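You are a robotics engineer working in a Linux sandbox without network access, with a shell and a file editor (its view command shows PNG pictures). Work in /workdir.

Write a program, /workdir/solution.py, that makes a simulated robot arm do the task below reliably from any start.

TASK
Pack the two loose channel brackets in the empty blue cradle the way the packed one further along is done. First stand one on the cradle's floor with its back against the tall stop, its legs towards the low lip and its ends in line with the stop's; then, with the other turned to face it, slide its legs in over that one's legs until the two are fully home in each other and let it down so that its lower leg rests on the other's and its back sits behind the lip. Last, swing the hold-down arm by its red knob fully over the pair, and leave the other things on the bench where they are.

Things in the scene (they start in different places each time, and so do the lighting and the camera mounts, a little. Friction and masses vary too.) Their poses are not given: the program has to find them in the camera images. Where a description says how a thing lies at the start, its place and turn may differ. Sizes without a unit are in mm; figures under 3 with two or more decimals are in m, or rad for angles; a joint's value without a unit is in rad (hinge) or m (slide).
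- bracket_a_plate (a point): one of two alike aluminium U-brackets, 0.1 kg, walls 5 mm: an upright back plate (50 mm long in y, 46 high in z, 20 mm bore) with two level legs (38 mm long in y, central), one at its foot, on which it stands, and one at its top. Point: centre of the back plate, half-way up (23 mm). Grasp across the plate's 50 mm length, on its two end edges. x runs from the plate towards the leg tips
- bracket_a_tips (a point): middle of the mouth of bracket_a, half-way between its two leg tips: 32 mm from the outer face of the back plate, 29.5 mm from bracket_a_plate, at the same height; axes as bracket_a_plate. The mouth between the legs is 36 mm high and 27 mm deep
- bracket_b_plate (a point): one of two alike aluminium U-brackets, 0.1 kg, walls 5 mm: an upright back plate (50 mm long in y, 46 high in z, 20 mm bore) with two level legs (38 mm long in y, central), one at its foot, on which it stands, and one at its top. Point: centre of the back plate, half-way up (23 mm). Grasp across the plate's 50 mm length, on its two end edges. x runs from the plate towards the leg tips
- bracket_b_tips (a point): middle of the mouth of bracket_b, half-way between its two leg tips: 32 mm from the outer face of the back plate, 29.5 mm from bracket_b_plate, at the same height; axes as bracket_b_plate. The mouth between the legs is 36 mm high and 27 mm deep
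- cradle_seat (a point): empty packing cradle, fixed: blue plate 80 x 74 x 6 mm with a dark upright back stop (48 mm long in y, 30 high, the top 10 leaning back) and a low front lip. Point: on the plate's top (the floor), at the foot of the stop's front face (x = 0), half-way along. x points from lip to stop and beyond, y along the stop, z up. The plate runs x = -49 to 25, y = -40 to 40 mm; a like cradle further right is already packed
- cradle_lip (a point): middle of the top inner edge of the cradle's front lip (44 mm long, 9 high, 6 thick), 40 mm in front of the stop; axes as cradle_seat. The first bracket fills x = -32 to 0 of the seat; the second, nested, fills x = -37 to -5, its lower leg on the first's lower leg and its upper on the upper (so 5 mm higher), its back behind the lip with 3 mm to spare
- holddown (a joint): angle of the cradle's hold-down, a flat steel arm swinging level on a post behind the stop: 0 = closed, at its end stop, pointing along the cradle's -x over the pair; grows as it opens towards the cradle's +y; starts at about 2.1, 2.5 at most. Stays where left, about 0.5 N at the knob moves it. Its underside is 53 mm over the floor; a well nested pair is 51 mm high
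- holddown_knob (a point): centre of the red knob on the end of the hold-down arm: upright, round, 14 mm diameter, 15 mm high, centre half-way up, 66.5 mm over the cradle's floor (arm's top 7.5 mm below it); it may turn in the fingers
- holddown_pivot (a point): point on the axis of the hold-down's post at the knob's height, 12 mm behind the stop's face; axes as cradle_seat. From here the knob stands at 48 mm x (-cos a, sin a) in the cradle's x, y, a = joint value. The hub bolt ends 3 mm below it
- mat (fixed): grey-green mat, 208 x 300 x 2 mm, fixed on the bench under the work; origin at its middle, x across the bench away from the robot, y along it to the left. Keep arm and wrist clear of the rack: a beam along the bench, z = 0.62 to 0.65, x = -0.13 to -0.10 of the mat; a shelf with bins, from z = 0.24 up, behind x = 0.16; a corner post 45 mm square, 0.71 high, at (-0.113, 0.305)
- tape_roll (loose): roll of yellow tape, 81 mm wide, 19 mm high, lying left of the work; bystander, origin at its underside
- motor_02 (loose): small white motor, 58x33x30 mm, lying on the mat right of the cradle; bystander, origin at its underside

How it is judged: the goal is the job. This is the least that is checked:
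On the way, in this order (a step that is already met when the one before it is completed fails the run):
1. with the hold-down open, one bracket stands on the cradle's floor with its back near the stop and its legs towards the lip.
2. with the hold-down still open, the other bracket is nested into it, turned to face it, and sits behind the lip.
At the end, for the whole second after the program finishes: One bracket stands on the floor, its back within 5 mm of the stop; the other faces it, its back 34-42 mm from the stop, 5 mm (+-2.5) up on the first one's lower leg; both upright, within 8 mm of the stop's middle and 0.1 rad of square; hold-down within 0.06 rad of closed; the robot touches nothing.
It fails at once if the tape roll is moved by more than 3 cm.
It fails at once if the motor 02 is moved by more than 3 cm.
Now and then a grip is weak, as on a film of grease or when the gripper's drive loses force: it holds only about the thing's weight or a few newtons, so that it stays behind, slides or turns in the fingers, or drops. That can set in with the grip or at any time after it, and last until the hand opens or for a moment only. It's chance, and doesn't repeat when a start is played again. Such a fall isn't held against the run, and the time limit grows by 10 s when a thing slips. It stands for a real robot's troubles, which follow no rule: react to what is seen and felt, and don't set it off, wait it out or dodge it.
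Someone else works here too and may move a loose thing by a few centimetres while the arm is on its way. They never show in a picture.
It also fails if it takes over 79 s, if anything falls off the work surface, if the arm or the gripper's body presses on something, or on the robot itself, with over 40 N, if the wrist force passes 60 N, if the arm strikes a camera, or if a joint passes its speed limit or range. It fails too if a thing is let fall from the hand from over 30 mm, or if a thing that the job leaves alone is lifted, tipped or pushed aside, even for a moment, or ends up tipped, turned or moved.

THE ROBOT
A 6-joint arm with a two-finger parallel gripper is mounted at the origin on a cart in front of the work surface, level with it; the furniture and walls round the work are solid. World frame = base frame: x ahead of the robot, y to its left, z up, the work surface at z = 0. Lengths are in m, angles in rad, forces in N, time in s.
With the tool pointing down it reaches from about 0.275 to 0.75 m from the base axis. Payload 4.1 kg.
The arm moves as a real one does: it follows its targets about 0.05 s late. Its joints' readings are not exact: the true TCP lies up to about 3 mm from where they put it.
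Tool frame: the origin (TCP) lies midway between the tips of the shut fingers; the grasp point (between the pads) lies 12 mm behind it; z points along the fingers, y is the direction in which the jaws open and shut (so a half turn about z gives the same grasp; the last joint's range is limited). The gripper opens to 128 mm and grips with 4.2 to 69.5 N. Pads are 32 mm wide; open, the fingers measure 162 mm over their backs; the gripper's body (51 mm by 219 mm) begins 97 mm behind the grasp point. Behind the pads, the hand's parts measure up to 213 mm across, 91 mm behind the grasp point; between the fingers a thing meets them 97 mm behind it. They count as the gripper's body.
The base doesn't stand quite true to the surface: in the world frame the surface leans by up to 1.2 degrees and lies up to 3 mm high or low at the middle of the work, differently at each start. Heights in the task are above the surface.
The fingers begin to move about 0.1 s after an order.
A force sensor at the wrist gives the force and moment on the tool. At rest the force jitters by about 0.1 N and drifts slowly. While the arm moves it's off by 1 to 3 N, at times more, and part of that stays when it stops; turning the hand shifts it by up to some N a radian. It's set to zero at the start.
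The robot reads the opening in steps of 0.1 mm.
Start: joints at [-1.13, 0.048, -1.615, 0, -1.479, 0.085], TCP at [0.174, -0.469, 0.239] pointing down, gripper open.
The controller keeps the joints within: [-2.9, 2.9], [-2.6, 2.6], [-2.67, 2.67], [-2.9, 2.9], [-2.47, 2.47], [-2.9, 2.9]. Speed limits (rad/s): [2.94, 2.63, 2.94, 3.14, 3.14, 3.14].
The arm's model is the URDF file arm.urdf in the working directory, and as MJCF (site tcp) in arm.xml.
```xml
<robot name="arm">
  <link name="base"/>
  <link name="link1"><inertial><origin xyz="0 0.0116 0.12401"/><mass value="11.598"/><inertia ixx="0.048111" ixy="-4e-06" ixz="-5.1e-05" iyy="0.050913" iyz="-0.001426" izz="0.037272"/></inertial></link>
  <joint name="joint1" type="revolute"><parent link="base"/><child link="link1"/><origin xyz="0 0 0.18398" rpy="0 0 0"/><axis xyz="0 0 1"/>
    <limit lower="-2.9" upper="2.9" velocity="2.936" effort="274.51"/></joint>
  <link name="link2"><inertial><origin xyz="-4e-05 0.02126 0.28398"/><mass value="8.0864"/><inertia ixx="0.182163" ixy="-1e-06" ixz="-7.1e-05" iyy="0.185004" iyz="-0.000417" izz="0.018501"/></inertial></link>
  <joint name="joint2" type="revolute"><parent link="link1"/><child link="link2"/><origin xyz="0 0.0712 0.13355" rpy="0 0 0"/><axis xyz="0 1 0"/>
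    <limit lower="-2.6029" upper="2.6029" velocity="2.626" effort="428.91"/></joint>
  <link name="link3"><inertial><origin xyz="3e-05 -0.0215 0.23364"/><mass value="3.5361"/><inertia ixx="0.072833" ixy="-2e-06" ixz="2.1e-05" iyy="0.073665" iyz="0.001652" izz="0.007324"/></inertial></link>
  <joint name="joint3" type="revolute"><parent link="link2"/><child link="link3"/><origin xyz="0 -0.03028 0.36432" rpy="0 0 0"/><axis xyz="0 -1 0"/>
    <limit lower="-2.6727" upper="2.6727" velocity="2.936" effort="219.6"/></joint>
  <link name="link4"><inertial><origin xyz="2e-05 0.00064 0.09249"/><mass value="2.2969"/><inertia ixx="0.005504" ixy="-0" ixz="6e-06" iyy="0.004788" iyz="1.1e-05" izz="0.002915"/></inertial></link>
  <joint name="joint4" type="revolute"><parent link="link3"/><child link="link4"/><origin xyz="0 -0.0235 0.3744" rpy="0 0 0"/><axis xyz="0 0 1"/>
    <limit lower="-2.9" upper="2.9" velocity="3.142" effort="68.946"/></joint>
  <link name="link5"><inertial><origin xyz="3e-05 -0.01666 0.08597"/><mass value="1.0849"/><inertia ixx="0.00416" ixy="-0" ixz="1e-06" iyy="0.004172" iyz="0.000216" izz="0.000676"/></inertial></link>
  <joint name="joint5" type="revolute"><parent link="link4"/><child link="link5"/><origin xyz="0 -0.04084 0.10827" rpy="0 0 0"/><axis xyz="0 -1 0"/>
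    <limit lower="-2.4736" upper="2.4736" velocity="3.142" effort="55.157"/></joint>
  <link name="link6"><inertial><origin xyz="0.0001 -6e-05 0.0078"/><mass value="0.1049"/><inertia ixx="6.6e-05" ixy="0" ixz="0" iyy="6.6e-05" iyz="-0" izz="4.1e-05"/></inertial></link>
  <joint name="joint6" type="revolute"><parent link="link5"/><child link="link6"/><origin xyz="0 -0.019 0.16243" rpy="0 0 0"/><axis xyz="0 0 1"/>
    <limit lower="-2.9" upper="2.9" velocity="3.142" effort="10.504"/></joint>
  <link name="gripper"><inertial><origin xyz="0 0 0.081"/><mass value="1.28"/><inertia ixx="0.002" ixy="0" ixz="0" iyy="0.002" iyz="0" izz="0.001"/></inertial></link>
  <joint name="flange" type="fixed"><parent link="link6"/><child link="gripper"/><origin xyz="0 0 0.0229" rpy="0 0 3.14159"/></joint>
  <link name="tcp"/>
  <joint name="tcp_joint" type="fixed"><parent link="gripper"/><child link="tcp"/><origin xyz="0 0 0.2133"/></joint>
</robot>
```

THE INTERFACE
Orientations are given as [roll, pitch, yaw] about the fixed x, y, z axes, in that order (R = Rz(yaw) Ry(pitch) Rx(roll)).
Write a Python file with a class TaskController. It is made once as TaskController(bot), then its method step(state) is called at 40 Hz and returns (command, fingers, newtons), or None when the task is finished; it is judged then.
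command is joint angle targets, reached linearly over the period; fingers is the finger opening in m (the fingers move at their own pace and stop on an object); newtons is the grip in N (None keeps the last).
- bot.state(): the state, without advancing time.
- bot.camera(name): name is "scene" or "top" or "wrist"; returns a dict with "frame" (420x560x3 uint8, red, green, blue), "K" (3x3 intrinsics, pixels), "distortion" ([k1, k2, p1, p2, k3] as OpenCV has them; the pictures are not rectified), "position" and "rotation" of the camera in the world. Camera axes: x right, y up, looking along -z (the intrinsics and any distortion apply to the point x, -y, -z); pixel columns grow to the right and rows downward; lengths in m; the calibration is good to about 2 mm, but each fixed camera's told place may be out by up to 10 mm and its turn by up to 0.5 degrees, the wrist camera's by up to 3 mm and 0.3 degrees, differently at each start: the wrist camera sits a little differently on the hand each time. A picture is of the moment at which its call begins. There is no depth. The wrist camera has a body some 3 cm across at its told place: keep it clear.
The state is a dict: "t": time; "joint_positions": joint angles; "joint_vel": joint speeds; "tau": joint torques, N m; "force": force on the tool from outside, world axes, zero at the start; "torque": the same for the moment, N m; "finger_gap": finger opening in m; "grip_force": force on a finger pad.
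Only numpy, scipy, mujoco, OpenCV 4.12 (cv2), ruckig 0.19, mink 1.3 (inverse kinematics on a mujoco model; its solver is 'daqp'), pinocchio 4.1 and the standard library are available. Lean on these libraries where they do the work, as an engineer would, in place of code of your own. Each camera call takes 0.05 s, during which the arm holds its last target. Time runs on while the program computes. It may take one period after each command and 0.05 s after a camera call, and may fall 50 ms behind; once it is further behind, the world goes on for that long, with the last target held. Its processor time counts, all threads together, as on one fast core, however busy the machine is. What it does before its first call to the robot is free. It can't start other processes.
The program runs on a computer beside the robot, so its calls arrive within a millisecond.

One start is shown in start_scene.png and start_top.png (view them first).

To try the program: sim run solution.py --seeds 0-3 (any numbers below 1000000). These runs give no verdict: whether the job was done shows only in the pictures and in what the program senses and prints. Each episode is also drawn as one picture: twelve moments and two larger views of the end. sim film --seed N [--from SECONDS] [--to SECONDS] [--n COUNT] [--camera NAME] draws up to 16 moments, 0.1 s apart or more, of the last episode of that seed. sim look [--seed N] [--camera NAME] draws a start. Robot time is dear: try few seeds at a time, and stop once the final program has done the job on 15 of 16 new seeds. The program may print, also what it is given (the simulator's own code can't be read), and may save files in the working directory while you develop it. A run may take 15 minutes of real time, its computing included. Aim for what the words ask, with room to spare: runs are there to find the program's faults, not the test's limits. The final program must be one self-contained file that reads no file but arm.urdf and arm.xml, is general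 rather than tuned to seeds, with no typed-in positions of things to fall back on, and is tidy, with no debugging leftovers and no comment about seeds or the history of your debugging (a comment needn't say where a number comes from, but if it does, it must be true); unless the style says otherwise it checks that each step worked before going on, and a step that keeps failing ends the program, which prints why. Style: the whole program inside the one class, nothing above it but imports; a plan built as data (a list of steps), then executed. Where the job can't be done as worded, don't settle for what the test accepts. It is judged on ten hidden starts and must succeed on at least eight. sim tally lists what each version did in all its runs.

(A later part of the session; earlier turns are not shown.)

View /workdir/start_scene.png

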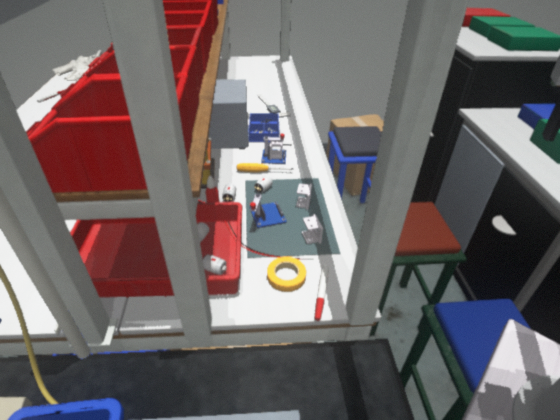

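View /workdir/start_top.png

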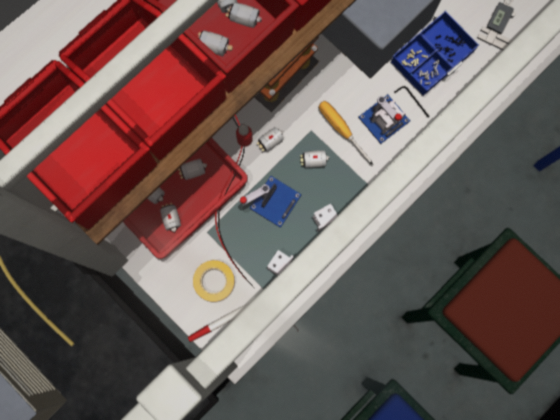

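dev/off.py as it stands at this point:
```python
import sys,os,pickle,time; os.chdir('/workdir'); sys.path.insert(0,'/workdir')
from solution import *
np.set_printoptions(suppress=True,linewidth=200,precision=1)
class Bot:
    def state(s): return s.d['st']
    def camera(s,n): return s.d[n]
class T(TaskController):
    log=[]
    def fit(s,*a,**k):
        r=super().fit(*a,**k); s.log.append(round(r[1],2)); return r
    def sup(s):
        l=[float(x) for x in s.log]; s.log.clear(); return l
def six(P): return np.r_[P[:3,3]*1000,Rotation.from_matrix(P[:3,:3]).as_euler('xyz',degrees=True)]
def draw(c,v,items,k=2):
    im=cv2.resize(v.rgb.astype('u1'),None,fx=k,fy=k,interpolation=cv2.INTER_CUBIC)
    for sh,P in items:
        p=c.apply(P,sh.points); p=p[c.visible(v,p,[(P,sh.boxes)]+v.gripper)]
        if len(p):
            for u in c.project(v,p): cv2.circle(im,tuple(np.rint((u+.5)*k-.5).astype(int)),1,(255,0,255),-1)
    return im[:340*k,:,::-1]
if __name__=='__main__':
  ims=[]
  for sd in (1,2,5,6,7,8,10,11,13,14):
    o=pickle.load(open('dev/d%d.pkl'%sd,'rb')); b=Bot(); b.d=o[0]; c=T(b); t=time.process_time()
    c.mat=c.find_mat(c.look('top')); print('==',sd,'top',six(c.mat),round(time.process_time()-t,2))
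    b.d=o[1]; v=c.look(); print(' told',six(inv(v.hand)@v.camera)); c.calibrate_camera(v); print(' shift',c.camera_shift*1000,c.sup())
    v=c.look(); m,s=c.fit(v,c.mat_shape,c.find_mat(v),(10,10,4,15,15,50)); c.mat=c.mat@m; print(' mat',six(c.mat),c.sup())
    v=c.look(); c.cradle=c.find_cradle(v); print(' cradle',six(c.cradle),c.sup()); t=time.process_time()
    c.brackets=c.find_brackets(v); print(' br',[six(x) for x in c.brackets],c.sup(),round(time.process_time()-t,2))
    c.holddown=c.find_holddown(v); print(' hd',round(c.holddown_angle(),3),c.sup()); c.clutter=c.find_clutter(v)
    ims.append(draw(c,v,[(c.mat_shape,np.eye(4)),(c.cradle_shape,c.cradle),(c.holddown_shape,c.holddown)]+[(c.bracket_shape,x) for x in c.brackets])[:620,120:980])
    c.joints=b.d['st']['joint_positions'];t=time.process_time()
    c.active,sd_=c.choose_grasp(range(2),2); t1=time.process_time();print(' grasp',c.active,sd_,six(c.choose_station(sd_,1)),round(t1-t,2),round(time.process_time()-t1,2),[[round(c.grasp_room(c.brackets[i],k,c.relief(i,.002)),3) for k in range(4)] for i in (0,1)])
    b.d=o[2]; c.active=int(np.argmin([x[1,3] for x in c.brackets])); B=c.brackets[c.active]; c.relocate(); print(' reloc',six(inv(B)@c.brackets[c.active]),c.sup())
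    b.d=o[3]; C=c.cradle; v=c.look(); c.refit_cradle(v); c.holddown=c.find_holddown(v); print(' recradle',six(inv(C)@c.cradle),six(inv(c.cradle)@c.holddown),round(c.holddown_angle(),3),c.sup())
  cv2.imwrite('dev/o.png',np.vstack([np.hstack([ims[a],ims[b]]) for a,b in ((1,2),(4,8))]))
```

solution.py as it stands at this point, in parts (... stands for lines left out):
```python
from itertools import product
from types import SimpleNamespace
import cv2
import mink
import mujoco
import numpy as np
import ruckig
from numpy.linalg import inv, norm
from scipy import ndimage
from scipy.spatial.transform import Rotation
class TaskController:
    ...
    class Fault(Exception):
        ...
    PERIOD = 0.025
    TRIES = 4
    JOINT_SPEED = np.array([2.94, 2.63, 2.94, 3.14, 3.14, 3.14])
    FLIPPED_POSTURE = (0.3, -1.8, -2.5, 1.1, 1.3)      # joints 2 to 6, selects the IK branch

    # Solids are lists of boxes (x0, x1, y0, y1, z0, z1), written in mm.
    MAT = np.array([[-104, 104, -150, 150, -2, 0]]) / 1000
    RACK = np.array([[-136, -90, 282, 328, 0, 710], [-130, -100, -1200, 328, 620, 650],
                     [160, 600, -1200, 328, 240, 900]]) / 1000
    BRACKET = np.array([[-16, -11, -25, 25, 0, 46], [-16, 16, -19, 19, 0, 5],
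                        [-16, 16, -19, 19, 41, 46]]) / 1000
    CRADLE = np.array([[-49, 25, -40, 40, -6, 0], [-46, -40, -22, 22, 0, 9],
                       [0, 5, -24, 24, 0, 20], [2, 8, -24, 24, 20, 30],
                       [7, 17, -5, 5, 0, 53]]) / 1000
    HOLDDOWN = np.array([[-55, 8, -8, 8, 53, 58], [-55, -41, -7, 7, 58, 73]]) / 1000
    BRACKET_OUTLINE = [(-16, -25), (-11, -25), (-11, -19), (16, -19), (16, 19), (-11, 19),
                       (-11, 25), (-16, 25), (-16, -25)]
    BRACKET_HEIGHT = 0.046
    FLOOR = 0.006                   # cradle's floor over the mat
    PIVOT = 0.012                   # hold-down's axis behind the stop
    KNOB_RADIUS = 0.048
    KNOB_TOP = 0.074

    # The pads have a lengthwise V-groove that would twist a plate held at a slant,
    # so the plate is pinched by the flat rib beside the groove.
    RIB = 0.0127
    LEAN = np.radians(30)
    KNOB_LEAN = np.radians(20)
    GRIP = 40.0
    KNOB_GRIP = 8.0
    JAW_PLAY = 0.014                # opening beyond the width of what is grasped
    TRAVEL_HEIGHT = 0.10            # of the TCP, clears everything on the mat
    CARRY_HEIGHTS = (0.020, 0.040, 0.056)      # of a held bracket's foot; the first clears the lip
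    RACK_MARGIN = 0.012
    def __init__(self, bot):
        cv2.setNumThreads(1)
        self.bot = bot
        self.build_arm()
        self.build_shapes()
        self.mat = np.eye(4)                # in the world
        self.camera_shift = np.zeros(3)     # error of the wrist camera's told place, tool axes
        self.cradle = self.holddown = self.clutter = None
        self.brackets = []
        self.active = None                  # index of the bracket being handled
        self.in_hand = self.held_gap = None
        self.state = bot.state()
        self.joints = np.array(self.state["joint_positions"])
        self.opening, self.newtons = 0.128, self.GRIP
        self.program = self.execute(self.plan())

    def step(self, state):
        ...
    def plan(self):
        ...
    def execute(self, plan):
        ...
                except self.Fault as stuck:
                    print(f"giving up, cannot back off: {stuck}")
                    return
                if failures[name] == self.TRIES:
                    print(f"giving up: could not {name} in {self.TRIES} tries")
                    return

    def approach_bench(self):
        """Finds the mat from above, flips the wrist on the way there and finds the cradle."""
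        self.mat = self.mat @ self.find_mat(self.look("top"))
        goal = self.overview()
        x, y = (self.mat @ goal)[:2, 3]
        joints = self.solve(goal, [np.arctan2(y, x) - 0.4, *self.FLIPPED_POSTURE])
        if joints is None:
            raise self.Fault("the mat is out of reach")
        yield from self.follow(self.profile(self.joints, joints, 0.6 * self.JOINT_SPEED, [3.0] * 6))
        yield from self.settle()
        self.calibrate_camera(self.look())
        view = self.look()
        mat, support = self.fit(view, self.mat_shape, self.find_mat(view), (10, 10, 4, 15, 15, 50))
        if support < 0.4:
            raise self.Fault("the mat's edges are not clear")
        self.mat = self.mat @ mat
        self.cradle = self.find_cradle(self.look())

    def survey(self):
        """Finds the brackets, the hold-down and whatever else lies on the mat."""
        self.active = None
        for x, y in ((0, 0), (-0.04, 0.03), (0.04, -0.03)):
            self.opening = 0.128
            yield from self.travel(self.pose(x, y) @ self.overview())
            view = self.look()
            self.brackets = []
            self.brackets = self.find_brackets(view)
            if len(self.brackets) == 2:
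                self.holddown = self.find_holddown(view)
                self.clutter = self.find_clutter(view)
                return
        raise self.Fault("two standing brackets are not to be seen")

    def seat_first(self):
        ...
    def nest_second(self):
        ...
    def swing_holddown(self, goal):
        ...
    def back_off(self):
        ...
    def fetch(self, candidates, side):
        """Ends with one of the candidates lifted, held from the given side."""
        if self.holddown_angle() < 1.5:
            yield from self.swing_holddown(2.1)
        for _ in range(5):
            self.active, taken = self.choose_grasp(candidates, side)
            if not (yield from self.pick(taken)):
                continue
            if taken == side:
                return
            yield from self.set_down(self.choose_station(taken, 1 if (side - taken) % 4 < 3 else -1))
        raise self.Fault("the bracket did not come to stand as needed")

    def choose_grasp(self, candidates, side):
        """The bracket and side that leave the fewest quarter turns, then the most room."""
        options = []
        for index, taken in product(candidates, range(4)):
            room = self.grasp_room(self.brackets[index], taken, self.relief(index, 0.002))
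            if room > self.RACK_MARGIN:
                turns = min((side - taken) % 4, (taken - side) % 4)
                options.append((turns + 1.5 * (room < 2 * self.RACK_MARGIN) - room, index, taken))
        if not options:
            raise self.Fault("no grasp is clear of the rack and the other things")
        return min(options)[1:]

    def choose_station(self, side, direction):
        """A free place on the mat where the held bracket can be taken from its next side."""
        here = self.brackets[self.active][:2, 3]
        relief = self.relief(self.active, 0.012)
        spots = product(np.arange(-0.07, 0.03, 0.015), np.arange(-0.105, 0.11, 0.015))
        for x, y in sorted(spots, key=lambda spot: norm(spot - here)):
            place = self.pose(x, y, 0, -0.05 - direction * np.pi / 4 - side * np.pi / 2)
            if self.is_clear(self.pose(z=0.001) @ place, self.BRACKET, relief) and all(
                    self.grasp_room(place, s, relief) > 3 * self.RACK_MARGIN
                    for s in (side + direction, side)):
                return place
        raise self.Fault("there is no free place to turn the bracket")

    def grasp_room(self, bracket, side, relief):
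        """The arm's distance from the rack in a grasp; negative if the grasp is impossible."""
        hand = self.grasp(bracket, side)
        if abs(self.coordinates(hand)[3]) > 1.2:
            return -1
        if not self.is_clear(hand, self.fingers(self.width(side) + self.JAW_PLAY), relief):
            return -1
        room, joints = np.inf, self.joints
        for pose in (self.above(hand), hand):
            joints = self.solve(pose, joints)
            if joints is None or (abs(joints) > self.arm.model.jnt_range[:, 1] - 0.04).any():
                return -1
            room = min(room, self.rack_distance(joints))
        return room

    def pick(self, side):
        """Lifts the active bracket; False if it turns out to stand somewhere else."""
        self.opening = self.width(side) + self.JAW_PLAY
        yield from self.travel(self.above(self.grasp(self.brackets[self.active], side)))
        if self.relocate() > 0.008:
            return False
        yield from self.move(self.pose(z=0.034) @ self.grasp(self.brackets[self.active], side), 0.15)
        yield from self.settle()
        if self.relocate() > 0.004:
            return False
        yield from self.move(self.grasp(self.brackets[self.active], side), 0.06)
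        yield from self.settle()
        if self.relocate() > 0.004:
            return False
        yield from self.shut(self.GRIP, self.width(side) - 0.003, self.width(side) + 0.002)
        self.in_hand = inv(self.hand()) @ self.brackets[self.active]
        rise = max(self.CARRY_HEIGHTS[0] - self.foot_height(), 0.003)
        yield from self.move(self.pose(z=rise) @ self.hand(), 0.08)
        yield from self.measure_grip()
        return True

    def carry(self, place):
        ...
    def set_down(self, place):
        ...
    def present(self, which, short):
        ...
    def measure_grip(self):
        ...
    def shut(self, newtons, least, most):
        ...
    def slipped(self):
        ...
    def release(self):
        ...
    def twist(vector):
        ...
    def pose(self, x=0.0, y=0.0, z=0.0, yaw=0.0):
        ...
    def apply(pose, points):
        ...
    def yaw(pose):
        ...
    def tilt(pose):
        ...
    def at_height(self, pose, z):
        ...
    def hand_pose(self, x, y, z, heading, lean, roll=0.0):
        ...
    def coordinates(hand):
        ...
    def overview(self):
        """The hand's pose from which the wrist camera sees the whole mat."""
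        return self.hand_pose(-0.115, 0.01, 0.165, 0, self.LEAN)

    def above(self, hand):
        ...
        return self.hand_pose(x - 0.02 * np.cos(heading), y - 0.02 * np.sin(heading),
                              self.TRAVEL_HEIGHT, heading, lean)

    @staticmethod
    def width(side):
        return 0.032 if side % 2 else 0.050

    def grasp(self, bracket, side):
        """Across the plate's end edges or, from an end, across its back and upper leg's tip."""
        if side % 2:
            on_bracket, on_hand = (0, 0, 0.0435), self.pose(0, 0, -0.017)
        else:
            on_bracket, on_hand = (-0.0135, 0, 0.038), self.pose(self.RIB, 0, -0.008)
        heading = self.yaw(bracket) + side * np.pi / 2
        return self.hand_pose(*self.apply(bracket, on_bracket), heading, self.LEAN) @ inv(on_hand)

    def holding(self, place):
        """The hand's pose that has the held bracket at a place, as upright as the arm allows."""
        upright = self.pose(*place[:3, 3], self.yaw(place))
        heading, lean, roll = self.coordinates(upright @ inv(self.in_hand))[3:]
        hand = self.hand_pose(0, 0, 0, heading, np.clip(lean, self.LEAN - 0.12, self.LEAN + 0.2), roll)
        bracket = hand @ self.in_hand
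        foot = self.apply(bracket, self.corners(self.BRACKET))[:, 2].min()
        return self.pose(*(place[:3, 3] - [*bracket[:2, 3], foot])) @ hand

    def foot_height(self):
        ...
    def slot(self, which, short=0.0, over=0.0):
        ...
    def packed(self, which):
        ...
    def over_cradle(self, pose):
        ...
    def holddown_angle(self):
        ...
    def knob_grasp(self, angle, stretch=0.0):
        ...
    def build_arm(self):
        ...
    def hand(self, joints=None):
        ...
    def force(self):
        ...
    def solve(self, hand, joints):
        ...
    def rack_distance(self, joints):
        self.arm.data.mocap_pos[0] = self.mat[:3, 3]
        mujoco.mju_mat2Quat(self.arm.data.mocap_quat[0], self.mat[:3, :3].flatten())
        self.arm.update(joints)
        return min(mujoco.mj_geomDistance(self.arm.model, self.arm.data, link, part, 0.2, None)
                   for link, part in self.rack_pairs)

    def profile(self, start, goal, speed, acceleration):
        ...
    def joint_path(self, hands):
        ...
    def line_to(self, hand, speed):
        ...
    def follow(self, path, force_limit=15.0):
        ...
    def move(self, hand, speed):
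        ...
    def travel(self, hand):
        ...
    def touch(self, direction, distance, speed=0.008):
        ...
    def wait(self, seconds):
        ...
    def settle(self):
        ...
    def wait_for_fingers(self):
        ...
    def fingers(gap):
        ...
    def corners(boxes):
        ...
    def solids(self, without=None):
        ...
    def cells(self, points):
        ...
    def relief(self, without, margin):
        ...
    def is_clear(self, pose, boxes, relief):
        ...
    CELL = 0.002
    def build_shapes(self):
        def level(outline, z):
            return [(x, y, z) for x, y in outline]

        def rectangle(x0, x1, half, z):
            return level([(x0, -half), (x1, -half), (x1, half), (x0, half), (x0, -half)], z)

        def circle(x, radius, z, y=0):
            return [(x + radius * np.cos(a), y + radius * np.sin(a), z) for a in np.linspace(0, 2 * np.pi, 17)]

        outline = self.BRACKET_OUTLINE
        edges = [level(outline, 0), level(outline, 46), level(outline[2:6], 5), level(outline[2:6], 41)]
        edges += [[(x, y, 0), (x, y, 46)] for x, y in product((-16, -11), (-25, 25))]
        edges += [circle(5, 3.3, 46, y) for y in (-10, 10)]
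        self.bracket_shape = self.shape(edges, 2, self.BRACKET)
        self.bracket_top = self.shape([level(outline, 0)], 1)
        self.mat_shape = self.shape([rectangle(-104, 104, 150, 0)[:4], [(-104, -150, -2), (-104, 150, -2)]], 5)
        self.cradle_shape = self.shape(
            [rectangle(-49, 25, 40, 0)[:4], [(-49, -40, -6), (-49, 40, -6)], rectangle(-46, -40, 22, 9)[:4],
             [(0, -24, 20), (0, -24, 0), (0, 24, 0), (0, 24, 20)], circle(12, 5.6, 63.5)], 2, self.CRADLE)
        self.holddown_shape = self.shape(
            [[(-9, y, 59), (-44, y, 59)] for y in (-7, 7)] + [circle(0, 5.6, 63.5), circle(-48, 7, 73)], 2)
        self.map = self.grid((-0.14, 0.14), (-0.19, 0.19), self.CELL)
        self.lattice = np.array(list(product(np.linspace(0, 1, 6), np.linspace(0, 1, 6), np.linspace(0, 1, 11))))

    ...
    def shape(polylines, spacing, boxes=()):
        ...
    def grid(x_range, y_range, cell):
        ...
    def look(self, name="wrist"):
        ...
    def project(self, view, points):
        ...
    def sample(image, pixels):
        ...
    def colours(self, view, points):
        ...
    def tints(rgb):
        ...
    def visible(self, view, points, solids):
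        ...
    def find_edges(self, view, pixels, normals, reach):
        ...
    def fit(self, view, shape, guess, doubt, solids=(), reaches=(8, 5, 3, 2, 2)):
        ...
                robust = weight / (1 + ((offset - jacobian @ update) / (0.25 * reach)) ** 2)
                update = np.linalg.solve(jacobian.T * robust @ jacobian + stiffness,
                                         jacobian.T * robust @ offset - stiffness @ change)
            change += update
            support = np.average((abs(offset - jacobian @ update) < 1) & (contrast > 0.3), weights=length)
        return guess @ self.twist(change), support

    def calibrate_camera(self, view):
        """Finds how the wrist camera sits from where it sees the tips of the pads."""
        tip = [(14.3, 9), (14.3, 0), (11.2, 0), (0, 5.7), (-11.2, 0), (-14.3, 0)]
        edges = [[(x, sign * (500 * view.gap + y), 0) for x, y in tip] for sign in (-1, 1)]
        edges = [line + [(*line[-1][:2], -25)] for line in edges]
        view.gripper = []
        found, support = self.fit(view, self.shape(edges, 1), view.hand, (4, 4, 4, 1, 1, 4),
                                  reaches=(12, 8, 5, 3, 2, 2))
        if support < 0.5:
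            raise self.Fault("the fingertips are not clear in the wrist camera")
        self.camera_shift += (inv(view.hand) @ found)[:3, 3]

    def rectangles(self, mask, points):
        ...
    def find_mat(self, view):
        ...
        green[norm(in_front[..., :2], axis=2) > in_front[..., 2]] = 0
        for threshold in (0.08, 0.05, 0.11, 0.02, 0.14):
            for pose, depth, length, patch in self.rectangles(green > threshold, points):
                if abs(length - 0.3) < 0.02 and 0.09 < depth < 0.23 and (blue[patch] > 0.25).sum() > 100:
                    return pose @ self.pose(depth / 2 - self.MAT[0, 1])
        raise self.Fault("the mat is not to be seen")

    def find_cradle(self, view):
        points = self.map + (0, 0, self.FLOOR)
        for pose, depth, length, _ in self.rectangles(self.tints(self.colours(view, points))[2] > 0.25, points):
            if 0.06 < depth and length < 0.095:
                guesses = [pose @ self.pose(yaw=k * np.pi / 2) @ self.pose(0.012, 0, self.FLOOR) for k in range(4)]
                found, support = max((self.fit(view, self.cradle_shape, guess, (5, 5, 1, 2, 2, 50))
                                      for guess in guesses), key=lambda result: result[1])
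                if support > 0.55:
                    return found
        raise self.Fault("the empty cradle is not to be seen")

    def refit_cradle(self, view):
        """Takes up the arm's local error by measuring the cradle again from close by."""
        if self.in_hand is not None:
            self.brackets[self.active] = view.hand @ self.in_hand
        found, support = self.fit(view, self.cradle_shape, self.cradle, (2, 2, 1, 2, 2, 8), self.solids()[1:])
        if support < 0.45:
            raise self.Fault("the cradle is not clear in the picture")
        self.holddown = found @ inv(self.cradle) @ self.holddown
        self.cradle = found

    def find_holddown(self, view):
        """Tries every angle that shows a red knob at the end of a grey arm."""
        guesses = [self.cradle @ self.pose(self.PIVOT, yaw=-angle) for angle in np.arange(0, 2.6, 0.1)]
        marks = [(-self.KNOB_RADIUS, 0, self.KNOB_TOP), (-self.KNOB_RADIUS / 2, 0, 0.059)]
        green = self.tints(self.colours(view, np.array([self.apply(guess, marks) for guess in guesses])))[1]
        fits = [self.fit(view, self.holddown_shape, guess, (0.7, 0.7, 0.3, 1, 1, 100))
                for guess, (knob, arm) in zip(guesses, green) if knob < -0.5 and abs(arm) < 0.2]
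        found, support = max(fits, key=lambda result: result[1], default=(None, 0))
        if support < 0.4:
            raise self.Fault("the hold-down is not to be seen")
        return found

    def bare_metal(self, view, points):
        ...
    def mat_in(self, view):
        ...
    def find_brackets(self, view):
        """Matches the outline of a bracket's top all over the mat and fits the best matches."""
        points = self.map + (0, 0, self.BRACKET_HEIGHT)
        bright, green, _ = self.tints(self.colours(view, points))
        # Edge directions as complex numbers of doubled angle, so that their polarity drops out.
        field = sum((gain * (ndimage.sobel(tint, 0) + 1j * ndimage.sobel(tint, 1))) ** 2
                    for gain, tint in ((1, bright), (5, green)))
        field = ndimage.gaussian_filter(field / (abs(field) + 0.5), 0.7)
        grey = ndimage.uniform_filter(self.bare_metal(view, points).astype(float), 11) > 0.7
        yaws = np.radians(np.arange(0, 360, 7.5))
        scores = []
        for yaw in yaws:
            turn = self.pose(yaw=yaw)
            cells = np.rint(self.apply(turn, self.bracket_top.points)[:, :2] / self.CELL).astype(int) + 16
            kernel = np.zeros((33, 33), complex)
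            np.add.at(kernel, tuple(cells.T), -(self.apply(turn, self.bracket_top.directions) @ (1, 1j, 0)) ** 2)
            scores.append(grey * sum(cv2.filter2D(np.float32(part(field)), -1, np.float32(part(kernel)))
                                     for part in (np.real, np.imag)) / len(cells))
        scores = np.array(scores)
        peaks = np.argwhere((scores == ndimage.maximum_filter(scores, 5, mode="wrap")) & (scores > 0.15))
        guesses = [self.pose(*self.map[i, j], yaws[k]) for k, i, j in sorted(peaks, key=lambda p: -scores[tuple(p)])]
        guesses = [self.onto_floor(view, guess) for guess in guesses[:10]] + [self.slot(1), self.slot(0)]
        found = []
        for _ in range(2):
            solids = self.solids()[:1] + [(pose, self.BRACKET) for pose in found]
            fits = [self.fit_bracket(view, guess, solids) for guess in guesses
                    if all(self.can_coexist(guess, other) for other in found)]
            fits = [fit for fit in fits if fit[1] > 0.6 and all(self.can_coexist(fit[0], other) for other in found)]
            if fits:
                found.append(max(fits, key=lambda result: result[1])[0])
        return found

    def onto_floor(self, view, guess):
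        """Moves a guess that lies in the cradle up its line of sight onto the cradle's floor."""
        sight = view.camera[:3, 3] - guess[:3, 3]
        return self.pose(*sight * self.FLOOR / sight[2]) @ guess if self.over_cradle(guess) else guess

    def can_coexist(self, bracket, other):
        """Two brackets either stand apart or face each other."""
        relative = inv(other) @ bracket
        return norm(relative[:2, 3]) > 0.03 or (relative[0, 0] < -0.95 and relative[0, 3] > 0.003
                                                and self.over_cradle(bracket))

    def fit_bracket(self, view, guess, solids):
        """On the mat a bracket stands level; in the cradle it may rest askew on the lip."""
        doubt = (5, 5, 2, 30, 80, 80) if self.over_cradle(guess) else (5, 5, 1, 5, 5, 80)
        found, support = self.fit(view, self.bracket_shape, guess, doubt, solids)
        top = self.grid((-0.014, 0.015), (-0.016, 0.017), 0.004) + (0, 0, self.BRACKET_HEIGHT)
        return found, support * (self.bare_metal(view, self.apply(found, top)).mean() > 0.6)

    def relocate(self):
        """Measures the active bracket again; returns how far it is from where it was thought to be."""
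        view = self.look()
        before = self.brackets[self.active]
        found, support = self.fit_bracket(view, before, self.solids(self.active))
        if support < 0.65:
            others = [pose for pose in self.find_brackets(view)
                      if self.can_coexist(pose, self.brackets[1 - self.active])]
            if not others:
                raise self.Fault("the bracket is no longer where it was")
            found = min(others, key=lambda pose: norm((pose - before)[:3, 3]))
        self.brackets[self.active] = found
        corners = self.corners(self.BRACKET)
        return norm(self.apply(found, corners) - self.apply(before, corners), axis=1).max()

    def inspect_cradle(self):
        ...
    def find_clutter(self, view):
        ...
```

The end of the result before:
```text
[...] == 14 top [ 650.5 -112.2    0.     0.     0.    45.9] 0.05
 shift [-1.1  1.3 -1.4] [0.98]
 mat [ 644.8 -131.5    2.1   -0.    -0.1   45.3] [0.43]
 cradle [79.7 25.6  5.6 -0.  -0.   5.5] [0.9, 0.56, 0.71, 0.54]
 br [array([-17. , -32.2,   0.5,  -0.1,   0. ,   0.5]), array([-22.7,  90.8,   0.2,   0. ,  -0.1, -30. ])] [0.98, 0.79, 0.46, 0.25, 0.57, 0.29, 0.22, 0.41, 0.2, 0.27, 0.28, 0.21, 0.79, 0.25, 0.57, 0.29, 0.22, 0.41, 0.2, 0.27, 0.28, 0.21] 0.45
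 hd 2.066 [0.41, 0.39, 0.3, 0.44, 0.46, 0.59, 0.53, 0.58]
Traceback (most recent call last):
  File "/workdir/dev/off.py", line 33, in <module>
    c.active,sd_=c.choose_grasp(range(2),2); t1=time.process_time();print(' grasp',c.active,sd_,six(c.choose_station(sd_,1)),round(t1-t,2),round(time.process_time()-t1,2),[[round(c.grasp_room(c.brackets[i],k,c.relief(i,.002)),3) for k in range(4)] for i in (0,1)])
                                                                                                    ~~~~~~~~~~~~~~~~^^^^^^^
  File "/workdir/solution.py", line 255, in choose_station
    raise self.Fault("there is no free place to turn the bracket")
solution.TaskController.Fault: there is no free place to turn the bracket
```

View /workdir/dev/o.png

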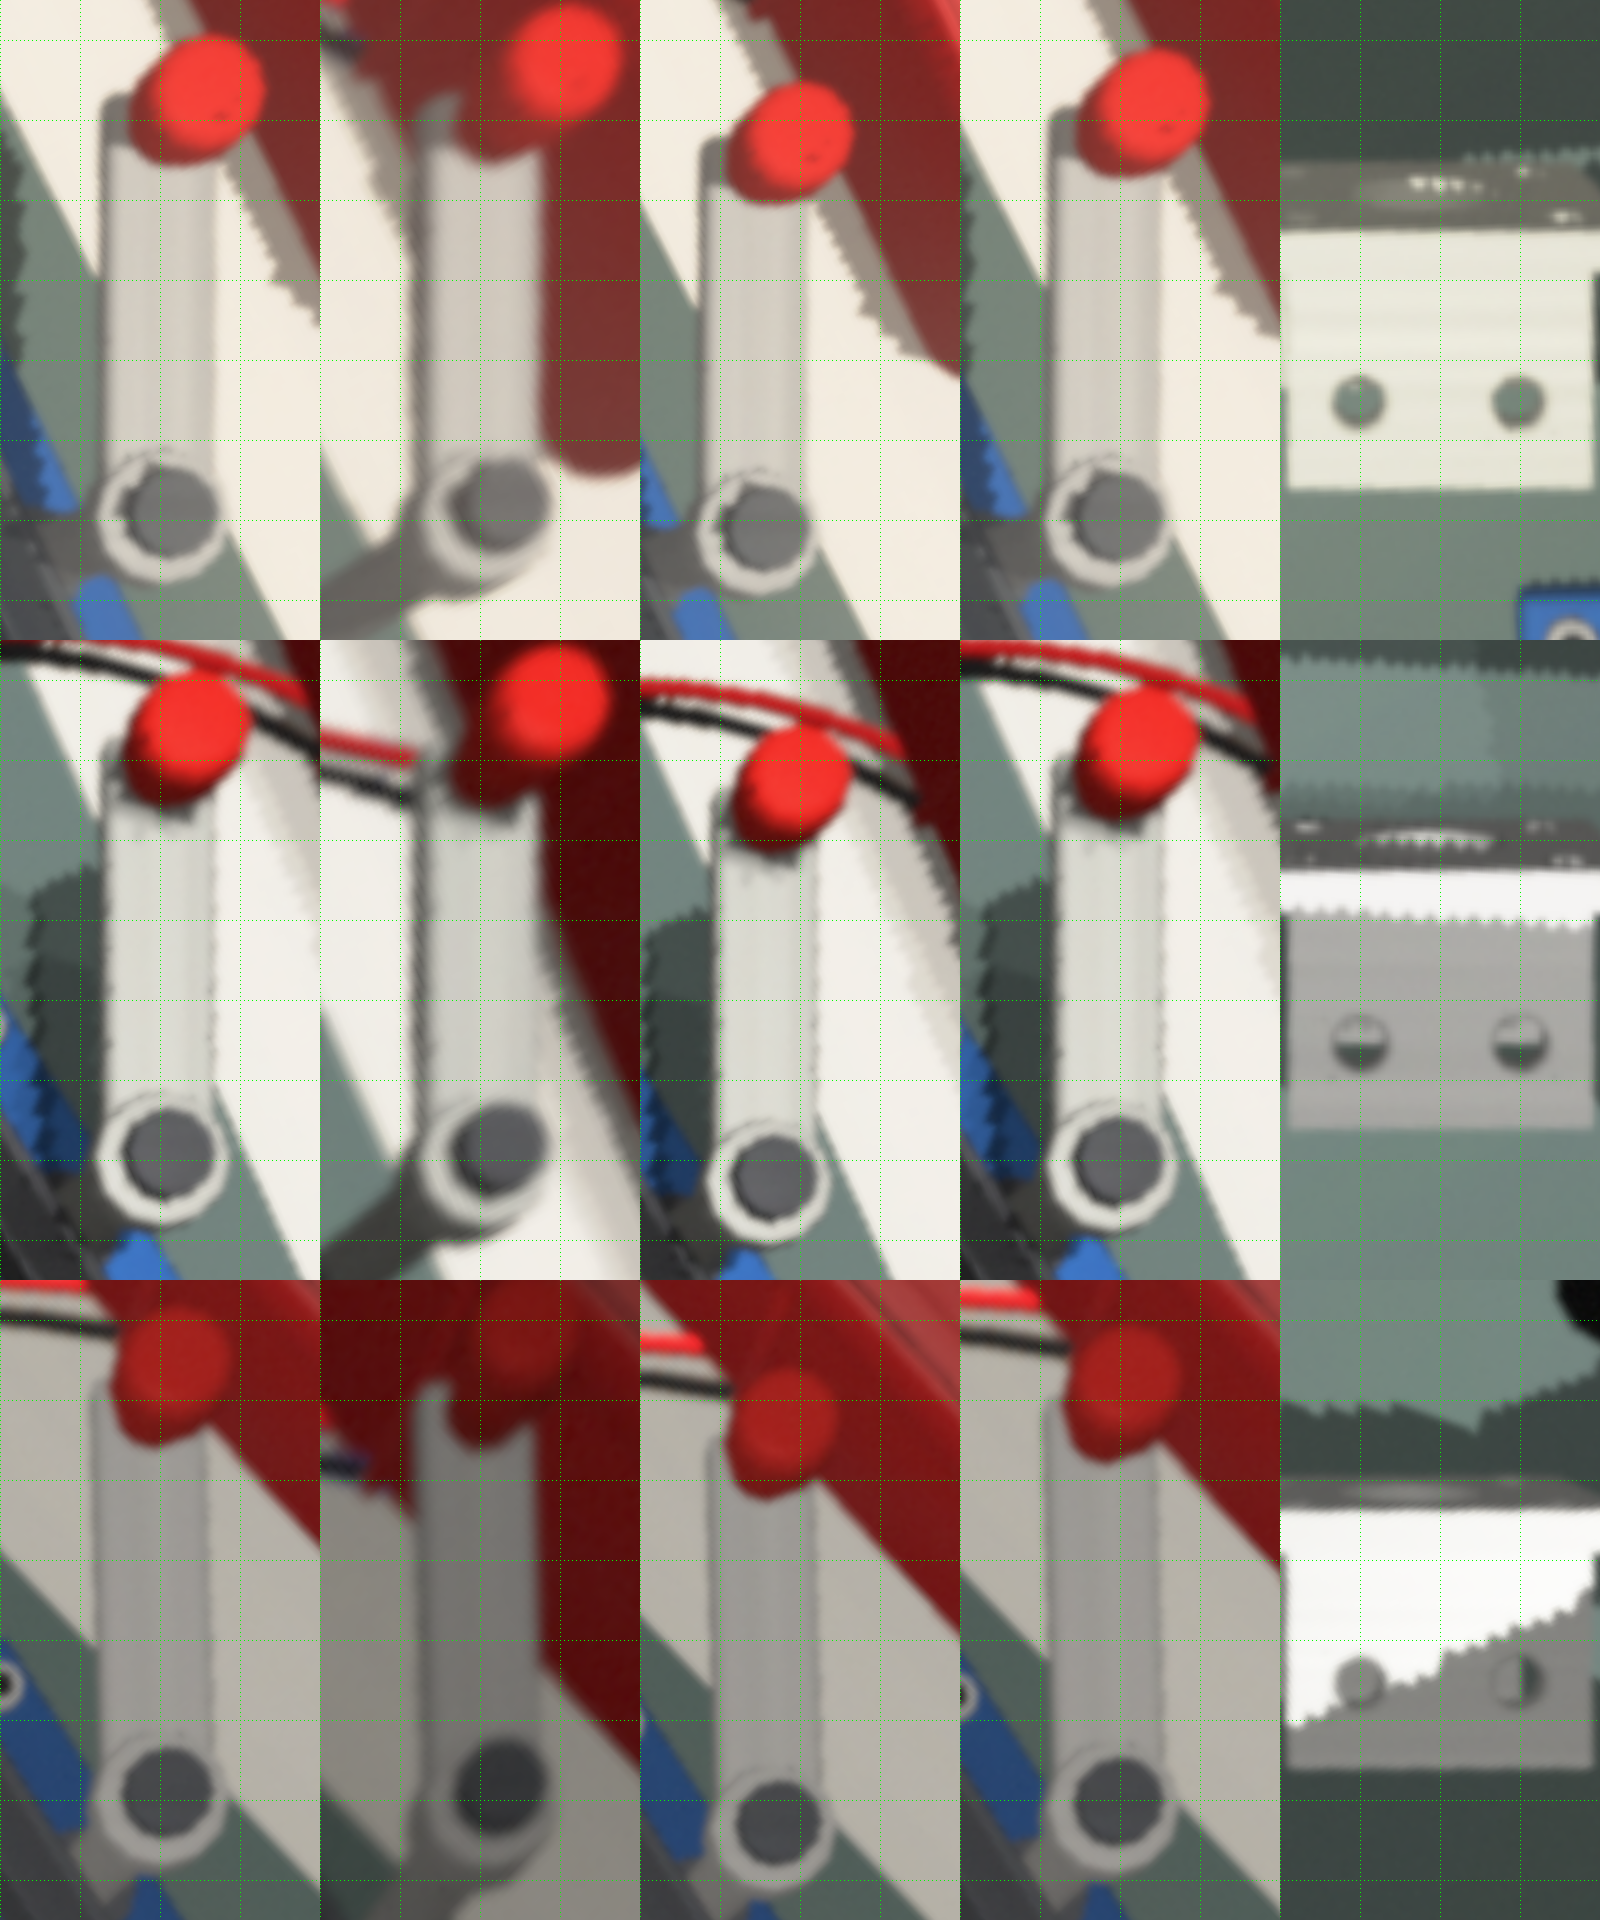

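```bash
cd /workdir; cat > dev/ed.py <<'E'
s=open('/workdir/solution.py').read()
def r(a,b,n=1):
    global s
    assert s.count(a)==n,(s.count(a),a)
    s=s.replace(a,b); open('/workdir/solution.py','w').write(s)
def between(a,b,new):
    global s
    i=s.index(a); j=s.index(b,i); s=s[:i]+new+s[j:]; open('/workdir/solution.py','w').write(s)
E
cd dev; python - <<'E'
from ed import *
between('    def approach_bench','    def survey','''    def approach_bench(self):
        """Finds the mat from above, flips the wrist on the way there and measures the bench."""
        self.mat = self.mat @ self.find_mat(self.look("top"))
        facing_post = self.hand_pose(-0.26, 0.17, 0.17, 0.6, self.LEANS[0])
        x, y = (self.mat @ facing_post)[:2, 3]
        joints = self.solve(facing_post, [np.arctan2(y, x) - 0.4, *self.FLIPPED_POSTURE])
        if joints is None:
            raise self.Fault("the mat is out of reach")
        yield from self.follow(self.profile(self.joints, joints, 0.6 * self.JOINT_SPEED, [3.0] * 6))
        yield from self.settle()
        rack_in_world = self.mat @ self.find_rack(self.look())
        yield from self.travel(self.overview())
        self.calibrate_camera(self.look())
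        self.mat = self.mat @ self.fit_mat(self.look())
        self.rack = inv(self.mat) @ rack_in_world
        self.cradle = self.find_cradle(self.look())

''')
r('''    def find_cradle(''','''    def fit_mat(self, view):
        """The mat's pose from its edges, which also gives the height and lean of the bench."""
        rough = self.find_mat(view)
        guesses = [rough @ self.pose(x) for x in (0, -0.01, -0.02)]
        found, support = self.best_fit(view, self.mat_shape, guesses, (10, 10, 4, 15, 15, 50))
        if support < 0.65:
            raise self.Fault("the mat's edges are not clear")
        return found

    def find_rack(self, view):
        """How the rack lies from the mat, by the foot of its post."""
        guesses = [self.pose(x, y) for x, y in product(np.arange(-0.03, 0.031, 0.015), repeat=2)]
        found, support = self.best_fit(view, self.post_shape, guesses, (15, 15, 3, 10, 10, 20))
        if support < 0.4:
            raise self.Fault("the rack's post is not to be seen")
        return self.pose(*(self.apply(found, self.post_shape.points) - self.post_shape.points).mean(0)[:2])

    def find_cradle(''')
r('''    def calibrate_camera(''','''    def best_fit(self, view, shape, guesses, doubt):
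        return max((self.fit(view, shape, guess, doubt) for guess in guesses),
                   key=lambda result: result[1], default=(None, 0))

    def calibrate_camera(''')
r('''max((self.fit(view, self.cradle_shape, guess, (5, 5, 1, 2, 2, 50))
                                      for guess in guesses), key=lambda result: result[1])''','self.best_fit(view, self.cradle_shape, guesses, (5, 5, 1, 2, 2, 50))')
between('        fits = [self.fit(view, self.holddown_shape','        if support < 0.4','''        guesses = [guess for guess, (knob, arm) in zip(guesses, green) if knob < -0.5 and abs(arm) < 0.2]
        found, support = self.best_fit(view, self.holddown_shape, guesses, (0.7, 0.7, 0.3, 1, 1, 100))
''')
r('''        self.cradle_shape = self.shape(''','''        foot = [(x - 113, y + 305, z) for x, y, z in rectangle(-22.5, 22.5, 22.5, -2)]
        self.post_shape = self.shape([foot] + [[(x, y, 0), (x, y, 120)] for x, y, _ in foot[:4]], 4, self.RACK[:1])
        self.cradle_shape = self.shape(''')
r("[-136, -90, 282, 328, 0, 710]","[-135.5, -90.5, 282.5, 327.5, -2, 710]")
r('''        self.camera_shift = np''','''        self.rack = np.eye(4)               # the mat does not always lie alike under the rack
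        self.camera_shift = np''')
r('''        self.arm.data.mocap_pos[0] = self.mat[:3, 3]
        mujoco.mju_mat2Quat(self.arm.data.mocap_quat[0], self.mat[:3''','''        rack = self.mat @ self.rack
        self.arm.data.mocap_pos[0] = rack[:3, 3]
        mujoco.mju_mat2Quat(self.arm.data.mocap_quat[0], rack[:3''')
r("    LEAN = np.radians(30)\n","    LEANS = np.radians([30, 25, 20])        # of the hand, best first\n")
r("(-0.115, 0.01, 0.165, 0, self.LEAN)","(-0.11, 0.015, 0.17, 0, self.LEANS[0])")
r("np.clip(lean, self.LEAN - 0.12, self.LEAN + 0.2)","np.clip(lean, self.LEANS[-1], self.LEANS[0] + 0.2)")
r("def grasp(self, bracket, side):","def grasp(self, bracket, side, lean):")
r("heading, self.LEAN) @ inv","heading, lean) @ inv")
r("self.active, taken = self","self.active, taken, lean = self")
r("self.pick(taken)","self.pick(taken, lean)")
r("def pick(self, side)","def pick(self, side, lean)")
r("self.brackets[self.active], side)","self.brackets[self.active], side, lean)",3)
r("grasp_room(self, bracket, side, relief)","grasp_room(self, bracket, side, lean, relief)")
r("self.grasp(bracket, side)","self.grasp(bracket, side, lean)")
r("grasp_room(place, s, relief)","grasp_room(place, s, self.LEANS[0], relief)")
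between('        """The bracket and side that leave','        if not options','''        """The bracket, side and lean that leave the fewest quarter turns and enough room."""
        options = []
        for index in candidates:
            relief = self.relief(index, 0.002)
            for taken, lean in product(range(4), self.LEANS):
                room = self.grasp_room(self.brackets[index], taken, lean, relief)
                turns = min((side - taken) % 4, (taken - side) % 4)
                cost = turns + 100 * max(3 * self.RACK_MARGIN - room, 0) - lean - room
                if room > self.RACK_MARGIN:
                    options.append((cost, index, taken, lean))
''')
between('        guesses = [self.onto_floor','    def onto_floor','''        guesses = [self.onto_floor(view, guess) for guess in guesses]
        found = []
        for _ in range(2):
            solids = self.solids()[:1] + [(pose, self.BRACKET) for pose in found]
            best, best_support = None, 0.62
            for guess in [g for g in (self.slot(1), self.slot(0), *guesses) if self.can_coexist(g, found)][:20]:
                pose, support = self.fit_bracket(view, guess, solids)
                if support > best_support and self.can_coexist(pose, found):
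                    best, best_support = pose, support
                if best_support > 0.85:
                    break
            if best is not None:
                found.append(best)
        return found

''')
between('    def can_coexist','    def fit_bracket','''    def can_coexist(self, bracket, others):
        """Brackets either stand apart or face each other in the cradle."""
        return all(norm(other[:2, 3]) > 0.03
                   or (other[0, 0] < -0.9 and other[0, 3] > 0.003 and self.over_cradle(bracket))
                   for other in inv(bracket) @ np.reshape(others, (-1, 4, 4)))

''')
r("self.can_coexist(pose, self.brackets[1 - self.active])","self.can_coexist(pose, [self.brackets[1 - self.active]])")
E
sed -i 's/m,s=c.fit(v,c.mat_shape,c.find_mat(v),(10,10,4,15,15,50))/m=c.fit_mat(v)/' off.py
sed -i 's/^    b.d=o\[3\]; C=/    b.d=o[2]; k=c.camera_shift.copy(); c.calibrate_camera(c.look()); print(" shift66",(c.camera_shift-k)*1000,c.sup()); c.camera_shift=k\n&/' off.py
cd ..; python dev/off.py | grep -E '==|shift|br|mat|grasp'
```

View /workdir/dev/o.png

```text
== 1 top [ 644.5 -119.5    0.     0.     0.    45. ] 0.05
 shift [-1.4 -1.3 -1.3] [0.84]
 mat [ 656.1 -128.     2.     0.3    0.8   45.4] [0.94, 0.53, 0.47]
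 br [array([-40.1, -33. ,   0.5,   0. ,   0. ,  -3.1]), array([-36. ,  78.6,   0.4,   0. ,   0. ,   2.5])] [0.27, 0.2, 0.98, 0.27, 0.2, 0.9] 0.27
Traceback (most recent call last):
  File "/workdir/dev/off.py", line 33, in <module>
    c.active,sd_=c.choose_grasp(range(2),2); t1=time.process_time();print(' grasp',c.active,sd_,six(c.choose_station(sd_,1)),round(t1-t,2),round(time.process_time()-t1,2),[[round(c.grasp_room(c.brackets[i],k,c.relief(i,.002)),3) for k in range(4)] for i in (0,1)])
    ^^^^^^^^^^^^
ValueError: too many values to unpack (expected 2)
```

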